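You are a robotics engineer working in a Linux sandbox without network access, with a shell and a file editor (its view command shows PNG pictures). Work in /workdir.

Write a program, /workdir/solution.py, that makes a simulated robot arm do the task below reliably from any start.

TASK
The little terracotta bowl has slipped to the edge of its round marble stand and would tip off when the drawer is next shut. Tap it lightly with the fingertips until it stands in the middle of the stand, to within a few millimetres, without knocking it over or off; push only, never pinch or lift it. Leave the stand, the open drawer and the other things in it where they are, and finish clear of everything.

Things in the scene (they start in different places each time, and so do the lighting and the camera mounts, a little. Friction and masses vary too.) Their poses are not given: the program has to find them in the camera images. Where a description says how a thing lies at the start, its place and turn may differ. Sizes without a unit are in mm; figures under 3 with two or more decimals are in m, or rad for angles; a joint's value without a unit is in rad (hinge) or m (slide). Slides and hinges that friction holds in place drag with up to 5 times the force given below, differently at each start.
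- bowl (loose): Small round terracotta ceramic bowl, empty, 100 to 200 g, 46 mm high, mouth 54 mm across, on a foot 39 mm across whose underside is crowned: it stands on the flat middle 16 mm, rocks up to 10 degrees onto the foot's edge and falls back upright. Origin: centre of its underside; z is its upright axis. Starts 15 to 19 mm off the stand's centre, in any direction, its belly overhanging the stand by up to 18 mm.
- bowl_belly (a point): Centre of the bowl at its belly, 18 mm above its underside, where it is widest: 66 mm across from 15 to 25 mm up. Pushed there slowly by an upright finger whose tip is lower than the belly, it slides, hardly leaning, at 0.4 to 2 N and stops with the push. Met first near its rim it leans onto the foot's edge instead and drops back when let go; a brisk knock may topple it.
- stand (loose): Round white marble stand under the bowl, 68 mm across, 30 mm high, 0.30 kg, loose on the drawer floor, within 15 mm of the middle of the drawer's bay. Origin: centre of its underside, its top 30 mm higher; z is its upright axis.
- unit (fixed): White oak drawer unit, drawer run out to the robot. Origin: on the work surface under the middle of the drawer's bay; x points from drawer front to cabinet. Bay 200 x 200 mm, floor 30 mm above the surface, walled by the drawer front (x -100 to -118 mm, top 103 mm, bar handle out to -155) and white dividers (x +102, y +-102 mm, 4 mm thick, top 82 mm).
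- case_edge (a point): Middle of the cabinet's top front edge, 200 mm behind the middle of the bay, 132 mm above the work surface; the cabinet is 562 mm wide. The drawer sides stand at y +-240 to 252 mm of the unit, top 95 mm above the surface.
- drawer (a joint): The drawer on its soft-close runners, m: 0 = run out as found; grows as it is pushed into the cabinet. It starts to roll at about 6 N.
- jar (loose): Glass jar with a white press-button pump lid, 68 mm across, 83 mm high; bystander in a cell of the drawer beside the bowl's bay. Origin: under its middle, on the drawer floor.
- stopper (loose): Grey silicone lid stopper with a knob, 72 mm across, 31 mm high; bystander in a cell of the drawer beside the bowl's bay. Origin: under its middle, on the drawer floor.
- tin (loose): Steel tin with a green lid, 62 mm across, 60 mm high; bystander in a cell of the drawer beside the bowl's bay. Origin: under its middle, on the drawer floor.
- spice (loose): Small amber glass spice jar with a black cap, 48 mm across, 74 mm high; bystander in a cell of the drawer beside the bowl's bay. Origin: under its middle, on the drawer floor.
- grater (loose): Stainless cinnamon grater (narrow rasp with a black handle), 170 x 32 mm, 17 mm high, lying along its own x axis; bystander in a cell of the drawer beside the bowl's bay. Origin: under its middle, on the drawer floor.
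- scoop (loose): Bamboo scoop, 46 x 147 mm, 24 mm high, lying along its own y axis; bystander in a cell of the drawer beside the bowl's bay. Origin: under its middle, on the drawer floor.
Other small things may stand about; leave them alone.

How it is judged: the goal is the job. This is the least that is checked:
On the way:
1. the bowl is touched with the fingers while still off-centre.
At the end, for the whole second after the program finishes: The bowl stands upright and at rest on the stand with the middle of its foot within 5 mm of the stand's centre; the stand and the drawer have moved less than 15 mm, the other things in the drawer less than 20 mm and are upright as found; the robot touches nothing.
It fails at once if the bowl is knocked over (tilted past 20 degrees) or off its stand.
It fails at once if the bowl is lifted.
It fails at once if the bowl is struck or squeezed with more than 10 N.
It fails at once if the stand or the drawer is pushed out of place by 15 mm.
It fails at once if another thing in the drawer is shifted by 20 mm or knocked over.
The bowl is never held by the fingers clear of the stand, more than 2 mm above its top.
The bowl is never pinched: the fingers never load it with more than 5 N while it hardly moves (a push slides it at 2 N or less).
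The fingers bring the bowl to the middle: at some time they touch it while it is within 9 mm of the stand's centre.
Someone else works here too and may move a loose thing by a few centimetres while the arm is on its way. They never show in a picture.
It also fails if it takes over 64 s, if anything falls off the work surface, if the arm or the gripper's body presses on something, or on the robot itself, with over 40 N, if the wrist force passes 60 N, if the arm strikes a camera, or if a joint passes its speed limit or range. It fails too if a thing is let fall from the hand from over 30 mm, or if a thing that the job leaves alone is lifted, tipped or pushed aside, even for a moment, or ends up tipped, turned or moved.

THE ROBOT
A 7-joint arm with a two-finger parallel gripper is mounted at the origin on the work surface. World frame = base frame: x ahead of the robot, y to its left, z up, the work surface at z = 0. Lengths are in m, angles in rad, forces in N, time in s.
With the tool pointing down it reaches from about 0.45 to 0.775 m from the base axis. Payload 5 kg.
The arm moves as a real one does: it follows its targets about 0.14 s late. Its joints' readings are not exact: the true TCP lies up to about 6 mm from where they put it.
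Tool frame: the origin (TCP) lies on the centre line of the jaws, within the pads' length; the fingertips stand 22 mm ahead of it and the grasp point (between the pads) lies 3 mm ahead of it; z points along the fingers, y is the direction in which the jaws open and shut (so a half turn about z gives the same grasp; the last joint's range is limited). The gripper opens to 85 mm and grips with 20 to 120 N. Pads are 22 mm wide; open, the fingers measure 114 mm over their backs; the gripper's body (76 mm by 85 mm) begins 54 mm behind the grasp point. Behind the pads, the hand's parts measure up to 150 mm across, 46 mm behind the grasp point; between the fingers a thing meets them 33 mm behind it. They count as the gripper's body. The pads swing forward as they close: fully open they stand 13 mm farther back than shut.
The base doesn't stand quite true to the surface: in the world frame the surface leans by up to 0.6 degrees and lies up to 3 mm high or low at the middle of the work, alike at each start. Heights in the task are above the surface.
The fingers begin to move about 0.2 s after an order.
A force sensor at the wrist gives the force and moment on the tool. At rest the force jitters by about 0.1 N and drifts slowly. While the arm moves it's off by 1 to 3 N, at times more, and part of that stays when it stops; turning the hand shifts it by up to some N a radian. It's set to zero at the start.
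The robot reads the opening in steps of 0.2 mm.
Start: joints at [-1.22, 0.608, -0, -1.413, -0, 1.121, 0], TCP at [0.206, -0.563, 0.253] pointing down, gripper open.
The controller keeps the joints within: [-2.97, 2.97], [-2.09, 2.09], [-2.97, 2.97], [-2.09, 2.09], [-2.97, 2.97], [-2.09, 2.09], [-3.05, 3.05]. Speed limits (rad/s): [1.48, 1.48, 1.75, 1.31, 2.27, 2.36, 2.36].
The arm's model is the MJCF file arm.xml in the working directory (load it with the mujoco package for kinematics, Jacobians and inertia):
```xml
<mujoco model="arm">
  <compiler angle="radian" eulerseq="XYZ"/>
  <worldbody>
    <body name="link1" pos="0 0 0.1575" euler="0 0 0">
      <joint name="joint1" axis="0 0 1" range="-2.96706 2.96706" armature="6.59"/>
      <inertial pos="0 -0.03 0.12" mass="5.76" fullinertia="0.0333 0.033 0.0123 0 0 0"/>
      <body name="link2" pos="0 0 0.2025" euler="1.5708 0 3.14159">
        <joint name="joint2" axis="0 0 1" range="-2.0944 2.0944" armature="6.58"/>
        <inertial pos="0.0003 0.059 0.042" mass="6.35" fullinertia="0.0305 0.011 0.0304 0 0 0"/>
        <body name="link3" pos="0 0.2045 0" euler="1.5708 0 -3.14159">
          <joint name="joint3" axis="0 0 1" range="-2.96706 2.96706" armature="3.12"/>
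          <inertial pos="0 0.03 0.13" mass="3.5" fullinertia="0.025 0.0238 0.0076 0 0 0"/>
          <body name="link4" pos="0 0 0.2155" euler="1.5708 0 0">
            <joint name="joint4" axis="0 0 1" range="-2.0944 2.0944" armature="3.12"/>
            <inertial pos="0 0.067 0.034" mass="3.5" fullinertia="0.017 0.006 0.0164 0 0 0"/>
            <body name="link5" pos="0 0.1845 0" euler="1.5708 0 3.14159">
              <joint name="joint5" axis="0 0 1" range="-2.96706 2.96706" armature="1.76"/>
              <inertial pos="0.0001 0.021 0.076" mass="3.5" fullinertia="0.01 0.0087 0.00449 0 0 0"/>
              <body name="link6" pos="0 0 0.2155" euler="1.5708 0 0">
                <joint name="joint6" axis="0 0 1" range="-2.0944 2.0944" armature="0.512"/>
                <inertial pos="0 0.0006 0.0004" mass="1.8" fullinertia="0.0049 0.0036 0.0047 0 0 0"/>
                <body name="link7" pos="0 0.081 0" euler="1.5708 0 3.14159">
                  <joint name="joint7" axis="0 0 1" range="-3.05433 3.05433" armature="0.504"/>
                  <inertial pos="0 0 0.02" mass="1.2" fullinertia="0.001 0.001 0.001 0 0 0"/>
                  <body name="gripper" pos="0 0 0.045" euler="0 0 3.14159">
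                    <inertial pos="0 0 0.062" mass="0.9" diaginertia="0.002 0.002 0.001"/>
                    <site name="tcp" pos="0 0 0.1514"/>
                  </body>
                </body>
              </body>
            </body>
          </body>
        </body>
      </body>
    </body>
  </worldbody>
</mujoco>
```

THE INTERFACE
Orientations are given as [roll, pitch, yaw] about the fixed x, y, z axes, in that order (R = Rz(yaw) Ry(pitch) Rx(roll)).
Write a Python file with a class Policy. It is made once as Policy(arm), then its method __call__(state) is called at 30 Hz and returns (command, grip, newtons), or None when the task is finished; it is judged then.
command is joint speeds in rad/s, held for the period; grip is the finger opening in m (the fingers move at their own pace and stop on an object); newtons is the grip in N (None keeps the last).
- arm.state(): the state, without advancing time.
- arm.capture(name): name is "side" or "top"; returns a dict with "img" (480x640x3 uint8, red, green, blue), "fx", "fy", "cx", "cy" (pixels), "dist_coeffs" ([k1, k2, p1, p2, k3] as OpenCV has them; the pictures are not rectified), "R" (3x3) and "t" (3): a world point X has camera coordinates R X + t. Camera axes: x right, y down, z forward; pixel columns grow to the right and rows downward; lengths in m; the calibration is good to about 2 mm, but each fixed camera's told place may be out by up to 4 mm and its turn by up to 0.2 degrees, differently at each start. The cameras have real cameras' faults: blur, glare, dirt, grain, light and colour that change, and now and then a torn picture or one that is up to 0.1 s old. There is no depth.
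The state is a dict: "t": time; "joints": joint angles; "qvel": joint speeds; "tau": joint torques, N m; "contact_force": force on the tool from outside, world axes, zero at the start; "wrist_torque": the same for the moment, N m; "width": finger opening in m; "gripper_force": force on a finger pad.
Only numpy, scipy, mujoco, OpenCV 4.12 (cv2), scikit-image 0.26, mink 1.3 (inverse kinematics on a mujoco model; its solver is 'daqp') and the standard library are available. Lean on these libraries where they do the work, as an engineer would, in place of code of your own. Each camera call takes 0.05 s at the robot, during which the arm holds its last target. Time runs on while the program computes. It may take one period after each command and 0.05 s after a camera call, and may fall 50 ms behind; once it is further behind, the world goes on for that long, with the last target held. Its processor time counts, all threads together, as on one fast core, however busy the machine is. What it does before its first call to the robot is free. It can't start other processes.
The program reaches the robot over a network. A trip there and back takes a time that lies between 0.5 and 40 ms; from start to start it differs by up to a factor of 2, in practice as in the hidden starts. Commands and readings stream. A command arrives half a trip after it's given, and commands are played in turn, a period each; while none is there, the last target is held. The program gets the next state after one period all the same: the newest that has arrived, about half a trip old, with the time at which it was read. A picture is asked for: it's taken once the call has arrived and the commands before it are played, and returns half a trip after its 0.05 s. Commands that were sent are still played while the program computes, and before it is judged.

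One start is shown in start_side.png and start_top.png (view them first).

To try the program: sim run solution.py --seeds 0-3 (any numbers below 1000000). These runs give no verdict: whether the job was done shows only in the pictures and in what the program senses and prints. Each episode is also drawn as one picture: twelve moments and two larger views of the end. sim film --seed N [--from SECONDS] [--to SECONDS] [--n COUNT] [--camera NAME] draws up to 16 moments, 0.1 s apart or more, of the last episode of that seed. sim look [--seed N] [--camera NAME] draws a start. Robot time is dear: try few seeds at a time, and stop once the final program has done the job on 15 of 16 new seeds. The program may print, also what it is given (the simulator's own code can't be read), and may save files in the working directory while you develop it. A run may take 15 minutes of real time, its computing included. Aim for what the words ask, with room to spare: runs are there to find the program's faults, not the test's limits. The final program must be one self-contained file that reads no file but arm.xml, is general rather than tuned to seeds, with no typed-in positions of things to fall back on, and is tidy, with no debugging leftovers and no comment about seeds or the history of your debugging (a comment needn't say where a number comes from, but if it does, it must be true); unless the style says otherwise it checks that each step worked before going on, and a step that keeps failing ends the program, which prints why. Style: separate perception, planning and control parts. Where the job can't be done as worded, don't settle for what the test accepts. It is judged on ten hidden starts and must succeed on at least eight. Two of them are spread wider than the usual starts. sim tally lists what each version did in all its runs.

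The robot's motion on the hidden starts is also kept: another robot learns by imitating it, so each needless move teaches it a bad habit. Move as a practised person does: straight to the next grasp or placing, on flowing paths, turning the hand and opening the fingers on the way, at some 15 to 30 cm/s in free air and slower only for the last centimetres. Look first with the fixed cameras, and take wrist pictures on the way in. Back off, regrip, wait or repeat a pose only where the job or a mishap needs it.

View /workdir/start_side.png

View /workdir/start_top.png

```bash
cd /workdir; ls -la; sim --help; sim run --help; sim look --help; sim film --help; nproc
```

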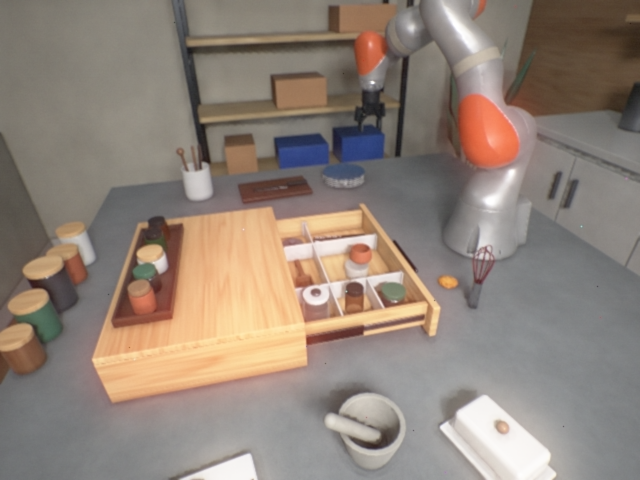

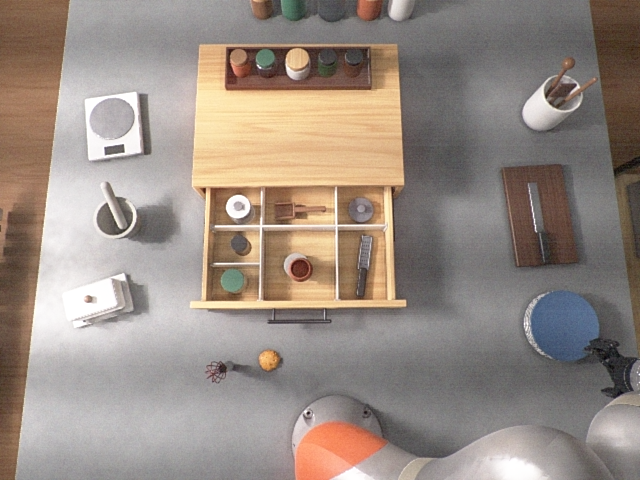

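```text
total 800
drwxr-xr-x  3 agent agent   4096 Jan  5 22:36 .
drwxr-xr-x 23 root  root    4096 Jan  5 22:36 ..
-rw-r--r--  1 agent agent   2247 Jan  1  1970 arm.xml
drwxr-xr-x  2 agent agent   4096 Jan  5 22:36 pics
-rw-r--r--  1 agent agent 330881 Jan  1  1970 start_side.png
-rw-r--r--  1 agent agent 469011 Jan  1  1970 start_top.png
usage: sim [-h] {run,look,film,tally} ...

positional arguments:
  {run,look,film,tally}

options:
  -h, --help            show this help message and exit
usage: sim run [-h] [--seeds SEEDS] [--film] program

positional arguments:
  program

options:
  -h, --help     show this help message and exit
  --seeds SEEDS
  --film
usage: sim look [-h] [--seed SEED] [--camera CAMERA]

options:
  -h, --help       show this help message and exit
  --seed SEED
  --camera CAMERA
usage: sim film [-h] [--seed SEED] [--from START] [--to STOP] [--n N]
                [--camera CAMERA]

options:
  -h, --help       show this help message and exit
  --seed SEED
  --from START
  --to STOP
  --n N
  --camera CAMERA
4
```

```bash
cd /workdir; mkdir -p data; cat > grab.py <<'E'
import numpy as np, pickle, time, os
class Policy:
    def __init__(s, arm): s.arm=arm
    def __call__(s, st):
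        out={'side':[], 'top':[]}
        for i in range(6):
            for n in out: out[n].append(s.arm.capture(n))
        k=len(os.listdir('/workdir/data'))
        name='/workdir/data/g_%d.pkl'%int(abs(out['top'][0]['t'][0])*1e7)
        pickle.dump(out,open(name,'wb'))
        print(name, st, s.arm.state()['t'])
        for n in out: print({k:v for k,v in out[n][0].items() if k!='img'})
        return None
E
time sim run grab.py --seeds 0-7; ls data pics
```

```text
seed 0: ran (1.92 s)
  peaks (forces smoothed over 0.04 s; joint_speed as a share of its limit): {'wrist_N': 0.03, 'joint_speed': 0.0}
  printed:
    /workdir/data/g_315094.pkl {'t': 0.0, 'joints': array([-1.22001768e+00,  6.07790225e-01,  3.40510084e-05, -1.41319278e+00,
           -6.11998404e-08,  1.12055163e+00,  3.36475133e-05]), 'qvel': array([-7.30331983e-04, -3.42366792e-04, -5.06750567e-04,  1.14742991e-04,
            1.46844455e-04,  1.56381786e-03,  8.82656523e-05]), 'tau': array([-4.53356515e-01, -5.82625006e+01, -7.69080259e-01,  2.39693484e+01,
           -6.66413155e-01, -1.91157757e-02,  6.59740799e-03]), 'contact_force': array([0., 0., 0.]), 'wrist_torque': array([-0.00188284, -0.00121789, -0.00283209]), 'gripper_force': 0.0, 'width': 0.085476} 0.6167
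    {'fx': 391.58, 'fy': 391.13, 'cx': 319.92, 'cy': 238.51, 'dist_coeffs': array([-0.05389,  0.05909, -0.00084,  0.00067, -0.01916]), 'R': array([[-0.97922264,  0.20254217,  0.00998439],
           [ 0.09708521,  0.51146259, -0.85380354],
           [-0.17803786, -0.83509442, -0.5204996 ]]), 't': array([0.54303134, 0.02178954, 1.31096466])}
    {'fx': 434.88, 'fy': 434.32, 'cx': 322.87, 'cy': 239.47, 'dist_coeffs': array([-5.412e-02,  6.110e-02, -9.800e-04, -9.000e-05, -2.060e-02]), 'R': array([[-2.47003668e-02, -9.99682684e-01, -4.94193116e-03],
           [-9.77588043e-01,  2.51877126e-02, -2.09014824e-01],
           [ 2.09072976e-01, -3.31570001e-04, -9.77899985e-01]]), 't': array([0.03150941, 0.56423115, 1.12355993])}
seed 1: ran (1.91 s)
  peaks (forces smoothed over 0.04 s; joint_speed as a share of its limit): {'wrist_N': 0.03, 'joint_speed': 0.0}
  printed:
    /workdir/data/g_535303.pkl {'t': 0.0, 'joints': array([-1.21999612e+00,  6.07809989e-01,  3.97659328e-06, -1.41321424e+00,
            6.03066921e-06,  1.12060867e+00, -8.97743501e-06]), 'qvel': array([-6.34682152e-04, -9.94504666e-05,  7.41187258e-04,  6.80602704e-04,
            2.28950915e-04,  1.06732056e-03,  2.75661107e-04]), 'tau': array([-4.52401302e-01, -5.82553929e+01, -7.65663330e-01,  2.39778093e+01,
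           -6.60081709e-01, -1.63859221e-02,  6.48612057e-03]), 'contact_force': array([0., 0., 0.]), 'wrist_torque': array([ 0.00279473, -0.00639422,  0.0018918 ]), 'gripper_force': 0.0, 'width': 0.085476} 0.6083
    {'fx': 391.58, 'fy': 391.13, 'cx': 319.92, 'cy': 238.51, 'dist_coeffs': array([-0.05389,  0.05909, -0.00084,  0.00067, -0.01916]), 'R': array([[-0.97334662,  0.22783092, -0.02625714],
           [ 0.14220114,  0.50972777, -0.84850247],
           [-0.1799311 , -0.8296208 , -0.52853961]]), 't': array([ 0.53562735, -0.00987982,  1.33210625])}
    {'fx': 434.88, 'fy': 434.32, 'cx': 322.87, 'cy': 239.47, 'dist_coeffs': array([-5.412e-02,  6.110e-02, -9.800e-04, -9.000e-05, -2.060e-02]), 'R': array([[-0.04073689, -0.99910764, -0.01115441],
           [-0.97537013,  0.04218615, -0.21650273],
           [ 0.21678009,  0.00206003, -0.97621829]]), 't': array([0.05353036, 0.56199136, 1.14432701])}
seed 2: ran (1.92 s)
  peaks (forces smoothed over 0.04 s; joint_speed as a share of its limit): {'wrist_N': 0.03, 'joint_speed': 0.0}
  printed:
    /workdir/data/g_796212.pkl {'t': 0.0, 'joints': array([-1.21996709e+00,  6.07810727e-01,  1.78463778e-05, -1.41319479e+00,
           -1.74316164e-05,  1.12062597e+00,  5.39439788e-06]), 'qvel': array([ 3.31512002e-04,  1.61526698e-04,  4.26950918e-04, -3.62114958e-04,
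            1.48204634e-04,  7.33569585e-04,  7.34691108e-05]), 'tau': array([-4.53484741e-01, -5.82619170e+01, -7.76286345e-01,  2.39692708e+01,
           -6.64465925e-01, -1.86333864e-02, -1.09068981e-03]), 'contact_force': array([0., 0., 0.]), 'wrist_torque': array([ 0.00070384,  0.003672  , -0.00199991]), 'gripper_force': 0.0, 'width': 0.085476} 0.6167
    {'fx': 391.58, 'fy': 391.13, 'cx': 319.92, 'cy': 238.51, 'dist_coeffs': array([-0.05389,  0.05909, -0.00084,  0.00067, -0.01916]), 'R': array([[-0.98205636,  0.18857632, -0.00206882],
           [ 0.10301105,  0.5272012 , -0.84347354],
           [-0.15796845, -0.82855166, -0.53716674]]), 't': array([0.55908165, 0.0162613 , 1.3333999 ])}
    {'fx': 434.88, 'fy': 434.32, 'cx': 322.87, 'cy': 239.47, 'dist_coeffs': array([-5.412e-02,  6.110e-02, -9.800e-04, -9.000e-05, -2.060e-02]), 'R': array([[-1.08284431e-01, -9.94119749e-01, -6.37166607e-04],
           [-9.71363423e-01,  1.05942008e-01, -2.12672029e-01],
           [ 2.11488967e-01, -2.24101493e-02, -9.77123432e-01]]), 't': array([0.07962126, 0.56244398, 1.14919817])}
seed 3: ran (1.91 s)
  peaks (forces smoothed over 0.04 s; joint_speed as a share of its limit): {'wrist_N': 0.03, 'joint_speed': 0.0}
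  printed:
    /workdir/data/g_331443.pkl {'t': 0.0, 'joints': array([-1.21998801e+00,  6.07806847e-01, -3.69269203e-06, -1.41319724e+00,
            3.50549739e-05,  1.12059731e+00,  1.21944800e-05]), 'qvel': array([-9.91809401e-06,  2.90620709e-04, -9.41200730e-05, -2.09820367e-04,
           -1.68692889e-04,  1.72834745e-04, -1.18302903e-05]), 'tau': array([-4.46268576e-01, -5.82588817e+01, -7.72575495e-01,  2.39627797e+01,
           -6.64650713e-01, -1.45079008e-02,  7.96952728e-03]), 'contact_force': array([0., 0., 0.]), 'wrist_torque': array([-0.00186002, -0.00258576, -0.00395408]), 'gripper_force': 0.0, 'width': 0.085476} 0.6083
    {'fx': 391.58, 'fy': 391.13, 'cx': 319.92, 'cy': 238.51, 'dist_coeffs': array([-0.05389,  0.05909, -0.00084,  0.00067, -0.01916]), 'R': array([[-9.79922346e-01,  1.99378009e-01,  7.77681108e-04],
           [ 9.90429358e-02,  4.90163617e-01, -8.65985061e-01],
           [-1.73039569e-01, -8.48521089e-01, -5.00069265e-01]]), 't': array([0.52867887, 0.04048363, 1.32092938])}
    {'fx': 434.88, 'fy': 434.32, 'cx': 322.87, 'cy': 239.47, 'dist_coeffs': array([-5.412e-02,  6.110e-02, -9.800e-04, -9.000e-05, -2.060e-02]), 'R': array([[ 0.02306196, -0.99968547, -0.0098544 ],
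           [-0.9829249 , -0.02087316, -0.18281946],
           [ 0.18255627,  0.01390231, -0.98309711]]), 't': array([0.0331444 , 0.54762918, 1.1631744 ])}
seed 4: ran (1.92 s)
  peaks (forces smoothed over 0.04 s; joint_speed as a share of its limit): {'wrist_N': 0.03, 'joint_speed': 0.0}
  printed:
    /workdir/data/g_154911.pkl {'t': 0.0, 'joints': array([-1.21999103e+00,  6.07810897e-01,  1.17567681e-05, -1.41317995e+00,
            1.05291346e-05,  1.12059584e+00, -3.46029553e-05]), 'qvel': array([-2.65351961e-04, -3.61937233e-04, -2.65328115e-04,  2.69007412e-04,
            8.21736048e-05,  4.39796492e-04, -1.35262259e-05]), 'tau': array([-4.50934020e-01, -5.82676693e+01, -7.75172878e-01,  2.39705743e+01,
           -6.67884092e-01, -9.27624827e-03, -2.81252845e-03]), 'contact_force': array([0., 0., 0.]), 'wrist_torque': array([ 0.00734437, -0.00527503,  0.00788701]), 'gripper_force': 0.0, 'width': 0.085476} 0.6167
    {'fx': 391.58, 'fy': 391.13, 'cx': 319.92, 'cy': 238.51, 'dist_coeffs': array([-0.05389,  0.05909, -0.00084,  0.00067, -0.01916]), 'R': array([[-9.68776336e-01,  2.47934727e-01, -8.84646810e-04],
           [ 1.32583888e-01,  5.15034616e-01, -8.46853504e-01],
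           [-2.09508769e-01, -8.20528924e-01, -5.31825498e-01]]), 't': array([0.51598419, 0.01491588, 1.33726623])}
    {'fx': 434.88, 'fy': 434.32, 'cx': 322.87, 'cy': 239.47, 'dist_coeffs': array([-5.412e-02,  6.110e-02, -9.800e-04, -9.000e-05, -2.060e-02]), 'R': array([[ 0.09093164, -0.99585514,  0.00199619],
           [-0.97176297, -0.08916969, -0.21846167],
           [ 0.21773418,  0.01792525, -0.97584349]]), 't': array([-0.01549117,  0.56730957,  1.14736578])}
seed 5: ran (1.91 s)
  peaks (forces smoothed over 0.04 s; joint_speed as a share of its limit): {'wrist_N': 0.03, 'joint_speed': 0.0}
  printed:
    /workdir/data/g_278528.pkl {'t': 0.0, 'joints': array([-1.21998638e+00,  6.07788030e-01,  6.14938234e-06, -1.41323013e+00,
            1.46257641e-05,  1.12056874e+00, -4.11345359e-05]), 'qvel': array([-0.00039706, -0.00065128,  0.00023387,  0.00010455,  0.00011963,
           -0.00025415, -0.00039276]), 'tau': array([-4.47969418e-01, -5.82693956e+01, -7.68658561e-01,  2.39595081e+01,
           -6.69166693e-01, -2.03985714e-02,  9.49795156e-03]), 'contact_force': array([0., 0., 0.]), 'wrist_torque': array([-0.00062068,  0.00166137,  0.0026632 ]), 'gripper_force': 0.0, 'width': 0.085476} 0.6083
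    {'fx': 391.58, 'fy': 391.13, 'cx': 319.92, 'cy': 238.51, 'dist_coeffs': array([-0.05389,  0.05909, -0.00084,  0.00067, -0.01916]), 'R': array([[-0.97561442,  0.21755065, -0.0291243 ],
           [ 0.13667313,  0.49829798, -0.85616563],
           [-0.17174681, -0.83926804, -0.51588002]]), 't': array([0.53483524, 0.01840672, 1.32323153])}
    {'fx': 434.88, 'fy': 434.32, 'cx': 322.87, 'cy': 239.47, 'dist_coeffs': array([-5.412e-02,  6.110e-02, -9.800e-04, -9.000e-05, -2.060e-02]), 'R': array([[-0.01475922, -0.99979936,  0.01354273],
           [-0.9787101 ,  0.01167222, -0.20491533],
           [ 0.20471614, -0.0162788 , -0.97868601]]), 't': array([0.02785285, 0.5563629 , 1.14152937])}
seed 6: ran (1.92 s)
  peaks (forces smoothed over 0.04 s; joint_speed as a share of its limit): {'wrist_N': 0.03, 'joint_speed': 0.0}
  printed:
    /workdir/data/g_94499.pkl {'t': 0.0, 'joints': array([-1.22001962e+00,  6.07784488e-01,  5.37046442e-06, -1.41320649e+00,
           -2.45983565e-05,  1.12062225e+00, -3.82250163e-06]), 'qvel': array([-3.31135372e-05, -4.13142816e-04, -1.73768856e-04,  3.17389394e-04,
           -3.55626772e-05,  3.99833985e-04,  4.84178288e-05]), 'tau': array([-4.44906348e-01, -5.82557612e+01, -7.68776927e-01,  2.39706234e+01,
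           -6.72307403e-01, -1.49900758e-02,  1.52366530e-03]), 'contact_force': array([0., 0., 0.]), 'wrist_torque': array([0.00323111, 0.00117584, 0.00149861]), 'gripper_force': 0.0, 'width': 0.085476} 0.6167
    {'fx': 391.58, 'fy': 391.13, 'cx': 319.92, 'cy': 238.51, 'dist_coeffs': array([-0.05389,  0.05909, -0.00084,  0.00067, -0.01916]), 'R': array([[-0.97580269,  0.21814181,  0.01494192],
           [ 0.09860857,  0.50003321, -0.86037384],
           [-0.19515496, -0.8380817 , -0.5094444 ]]), 't': array([0.52277129, 0.04696807, 1.3242451 ])}
    {'fx': 434.88, 'fy': 434.32, 'cx': 322.87, 'cy': 239.47, 'dist_coeffs': array([-5.412e-02,  6.110e-02, -9.800e-04, -9.000e-05, -2.060e-02]), 'R': array([[ 1.17912557e-02, -9.99930481e-01, -1.24825741e-05],
           [-9.81226950e-01, -1.15682990e-02, -1.92509344e-01],
           [ 1.92495817e-01,  2.28217513e-03, -9.81295140e-01]]), 't': array([0.00945   , 0.57022861, 1.14355299])}
seed 7: ran (1.91 s)
  peaks (forces smoothed over 0.04 s; joint_speed as a share of its limit): {'wrist_N': 0.03, 'joint_speed': 0.0}
  printed:
    /workdir/data/g_199370.pkl {'t': 0.0, 'joints': array([-1.22001172e+00,  6.07811632e-01,  7.75600404e-07, -1.41323841e+00,
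            1.07029779e-05,  1.12057572e+00, -4.95604560e-06]), 'qvel': array([-4.66244109e-05, -1.40555131e-05,  5.71738768e-04, -2.60124967e-04,
            7.23421595e-05,  8.26719606e-04, -2.58470727e-04]), 'tau': array([-4.38772227e-01, -5.82668455e+01, -7.80598123e-01,  2.39772008e+01,
           -6.68406690e-01, -2.67572741e-02,  7.11980866e-03]), 'contact_force': array([0., 0., 0.]), 'wrist_torque': array([-0.00394413,  0.00264132,  0.00715551]), 'gripper_force': 0.0, 'width': 0.085476} 0.6083
    {'fx': 391.58, 'fy': 391.13, 'cx': 319.92, 'cy': 238.51, 'dist_coeffs': array([-0.05389,  0.05909, -0.00084,  0.00067, -0.01916]), 'R': array([[-0.97227594,  0.23174928, -0.03117332],
           [ 0.1522531 ,  0.5262252 , -0.83660387],
           [-0.17747816, -0.81815604, -0.54692065]]), 't': array([ 0.52218444, -0.02507807,  1.31520406])}
    {'fx': 434.88, 'fy': 434.32, 'cx': 322.87, 'cy': 239.47, 'dist_coeffs': array([-5.412e-02,  6.110e-02, -9.800e-04, -9.000e-05, -2.060e-02]), 'R': array([[ 0.10990896, -0.99392965,  0.00488608],
           [-0.9693762 , -0.10827741, -0.22042183],
           [ 0.21961285,  0.01948989, -0.9753924 ]]), 't': array([-0.01993701,  0.56211116,  1.12656269])}
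8 run
data:
g_154911.pkl
g_199370.pkl
g_278528.pkl
g_315094.pkl
g_331443.pkl
g_535303.pkl
g_796212.pkl
g_94499.pkl

pics:

real	0m22.925s
user	0m0.031s
sys	0m0.008s
```

```bash
cd /workdir; i=0; for n in 315094 535303 796212 331443 154911 278528 94499 199370; do mv data/g_$n.pkl data/s$i.pkl; i=$((i+1)); done
cat > v.py <<'E'
import pickle,numpy as np,cv2
def proj(c,X):
    K=np.array([[c['fx'],0,c['cx']],[0,c['fy'],c['cy']],[0,0,1]])
    return cv2.projectPoints(np.array(X,float).reshape(-1,3),cv2.Rodrigues(c['R'])[0],c['t'],K,c['dist_coeffs'])[0].reshape(-1,2)
if __name__=='__main__':
  for n in ['top','side']:
    T=[]
    for s in range(8):
        d=pickle.load(open(f'data/s{s}.pkl','rb'))[n]
        print(-d[0]['R'].T@d[0]['t'])
        u,v=proj(d[0],[.48,0,.06])[0].astype(int)
        T.append(cv2.resize(d[0]['img'][v-100:v+100,u-120:u+120],None,fx=2,fy=2,interpolation=cv2.INTER_CUBIC))
    cv2.imwrite(f'm_{n}.png',np.vstack([np.hstack(T[:4]),np.hstack(T[4:])])[...,::-1])
E
python v.py
```

View /workdir/m_top.png

View /workdir/m_side.png

```text
[0.3174579  0.01766026 1.21681763]
[0.30226293 0.02741699 1.23938272]
[0.31191652 0.04532032 1.24257529]
[0.3251692  0.02839391 1.24395729]
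[0.30287832 0.01459303 1.24361574]
[0.31123959 0.03993599 1.23082891]
[0.33928308 0.01343613 1.23193745]
[0.2996808  0.01909138 1.22283967]
[0.76303448 0.973648   0.69553873]
[0.76244334 0.9881466  0.70975192]
[0.75800972 0.99078817 0.7311307 ]
[0.74262767 0.99558589 0.69520326]
[0.77806467 0.96165303 0.7242803 ]
[0.74653806 0.98502015 0.71396461]
[0.76392318 0.97230172 0.70722815]
[0.74494557 0.96822299 0.71461007]
```

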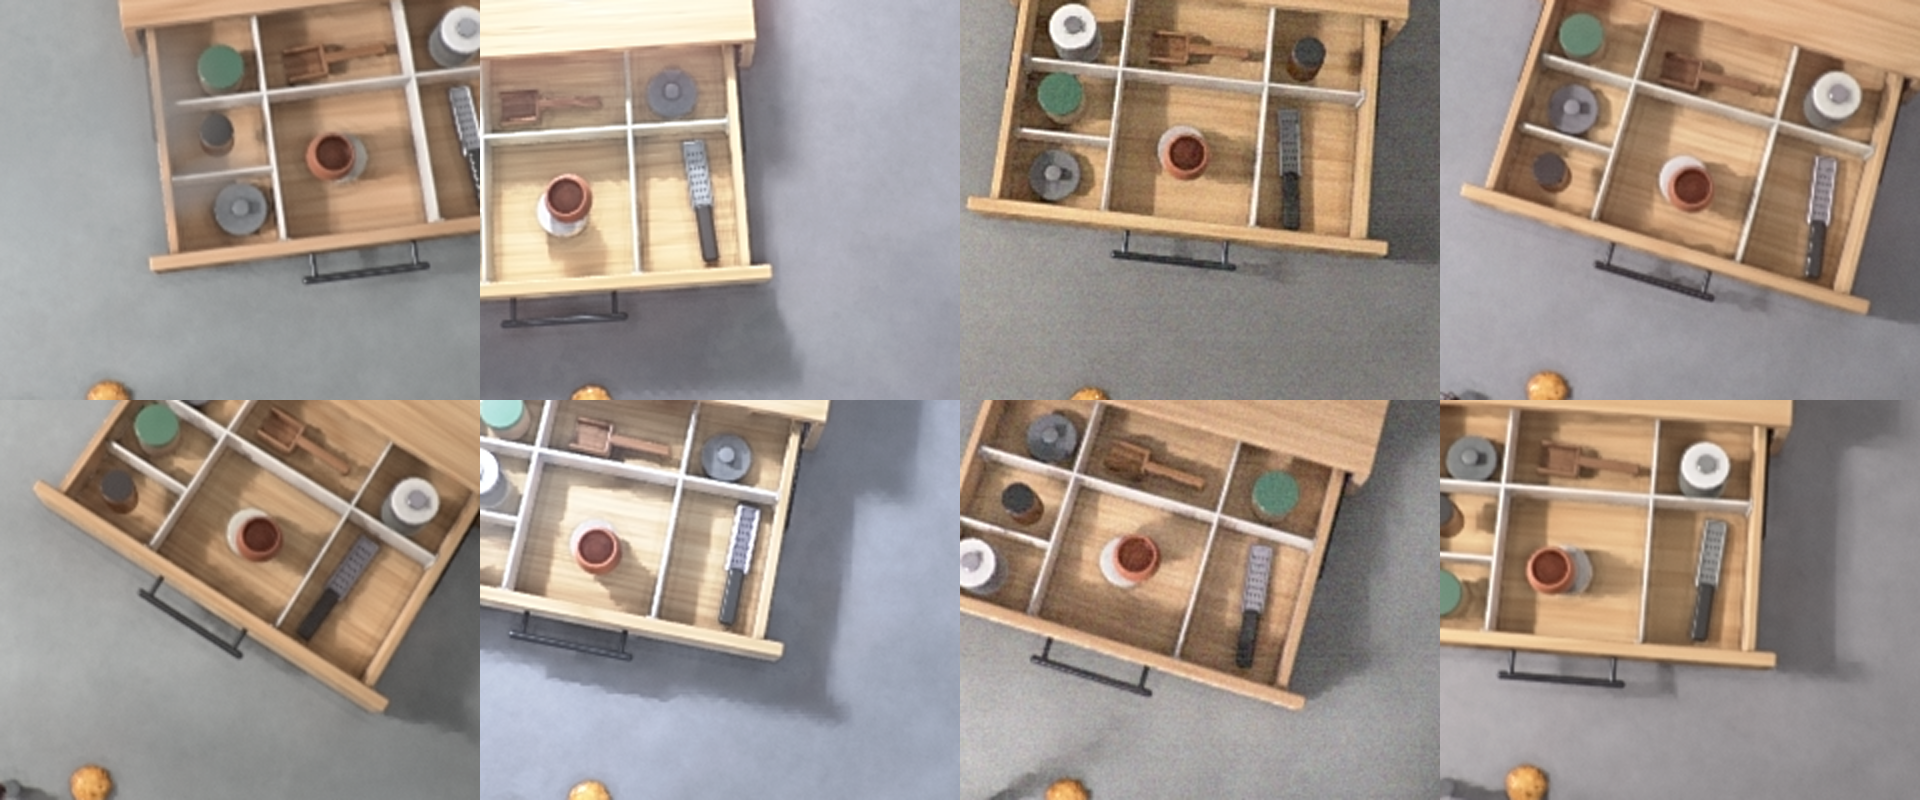

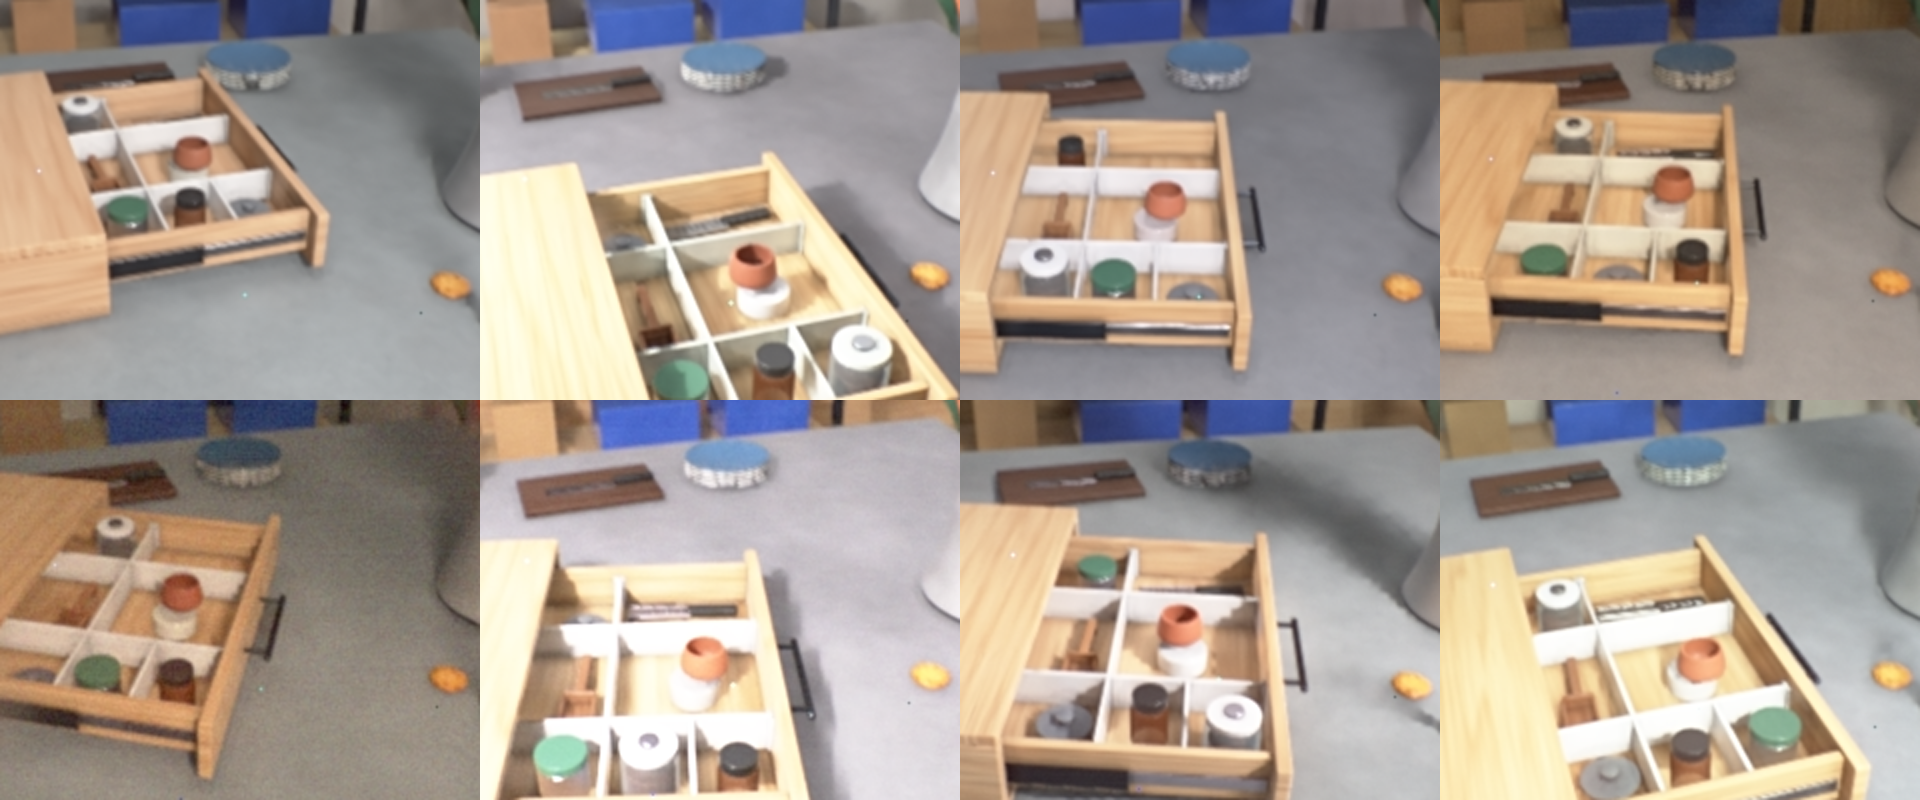

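```bash
cd /workdir; cat > v2.py <<'E'
from v import *
px=[(331,157),(568,197),(1186,157),(1691,187),(259,538),(598,550),(1137,556),(1550,569)]
T=[];B=[]
for s in range(8):
    D=pickle.load(open(f'data/s{s}.pkl','rb')); c=D['top'][0]
    u,v=proj(c,[.48,0,.06])[0].astype(int)
    p=np.array([u-120+px[s][0]%480/2,v-100+px[s][1]%400/2])
    r=c['R'].T@np.array([(p[0]-c['cx'])/c['fx'],(p[1]-c['cy'])/c['fy'],1]);C=-c['R'].T@c['t']
    X=C+r*(.085-C[2])/r[2];print(X);B.append(X.copy());X[2]=.07
    row=[]
    for n in ['top','side']:
        u,v=proj(D[n][0],X)[0].astype(int)
        im=np.mean([d['img'] for d in D[n]],0).astype(np.uint8)
        row.append(cv2.resize(im[v-30:v+30,u-30:u+30],None,fx=8,fy=8,interpolation=cv2.INTER_NEAREST))
    T.append(np.hstack(row))
np.save('B.npy',B)
cv2.imwrite('m.png',np.vstack([np.hstack(T[i:i+2]) for i in range(0,8,2)])[...,::-1])
D=pickle.load(open(f'data/s0.pkl','rb'))
a=np.mean([d['img'] for d in D['side']],0).astype(np.uint8)[40:160,310:430];b=np.mean([d['img'] for d in D['top']],0).astype(np.uint8)[300:420,520:640]
cv2.imwrite('g.png',cv2.resize(np.hstack([a,b]),None,fx=6,fy=6,interpolation=cv2.INTER_CUBIC)[...,::-1])
E
python v2.py
```

View /workdir/m.png

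View /workdir/g.png

```text
[ 0.53137267 -0.12143999  0.085     ]
[0.49160481 0.20432992 0.085     ]
[0.53964126 0.01544401 0.085     ]
[ 0.49491749 -0.01177647  0.085     ]
[ 0.5648114  -0.01761886  0.085     ]
[0.54844016 0.16561666 0.085     ]
[0.53741895 0.08636106 0.085     ]
[0.4994647 0.1770848 0.085    ]
```

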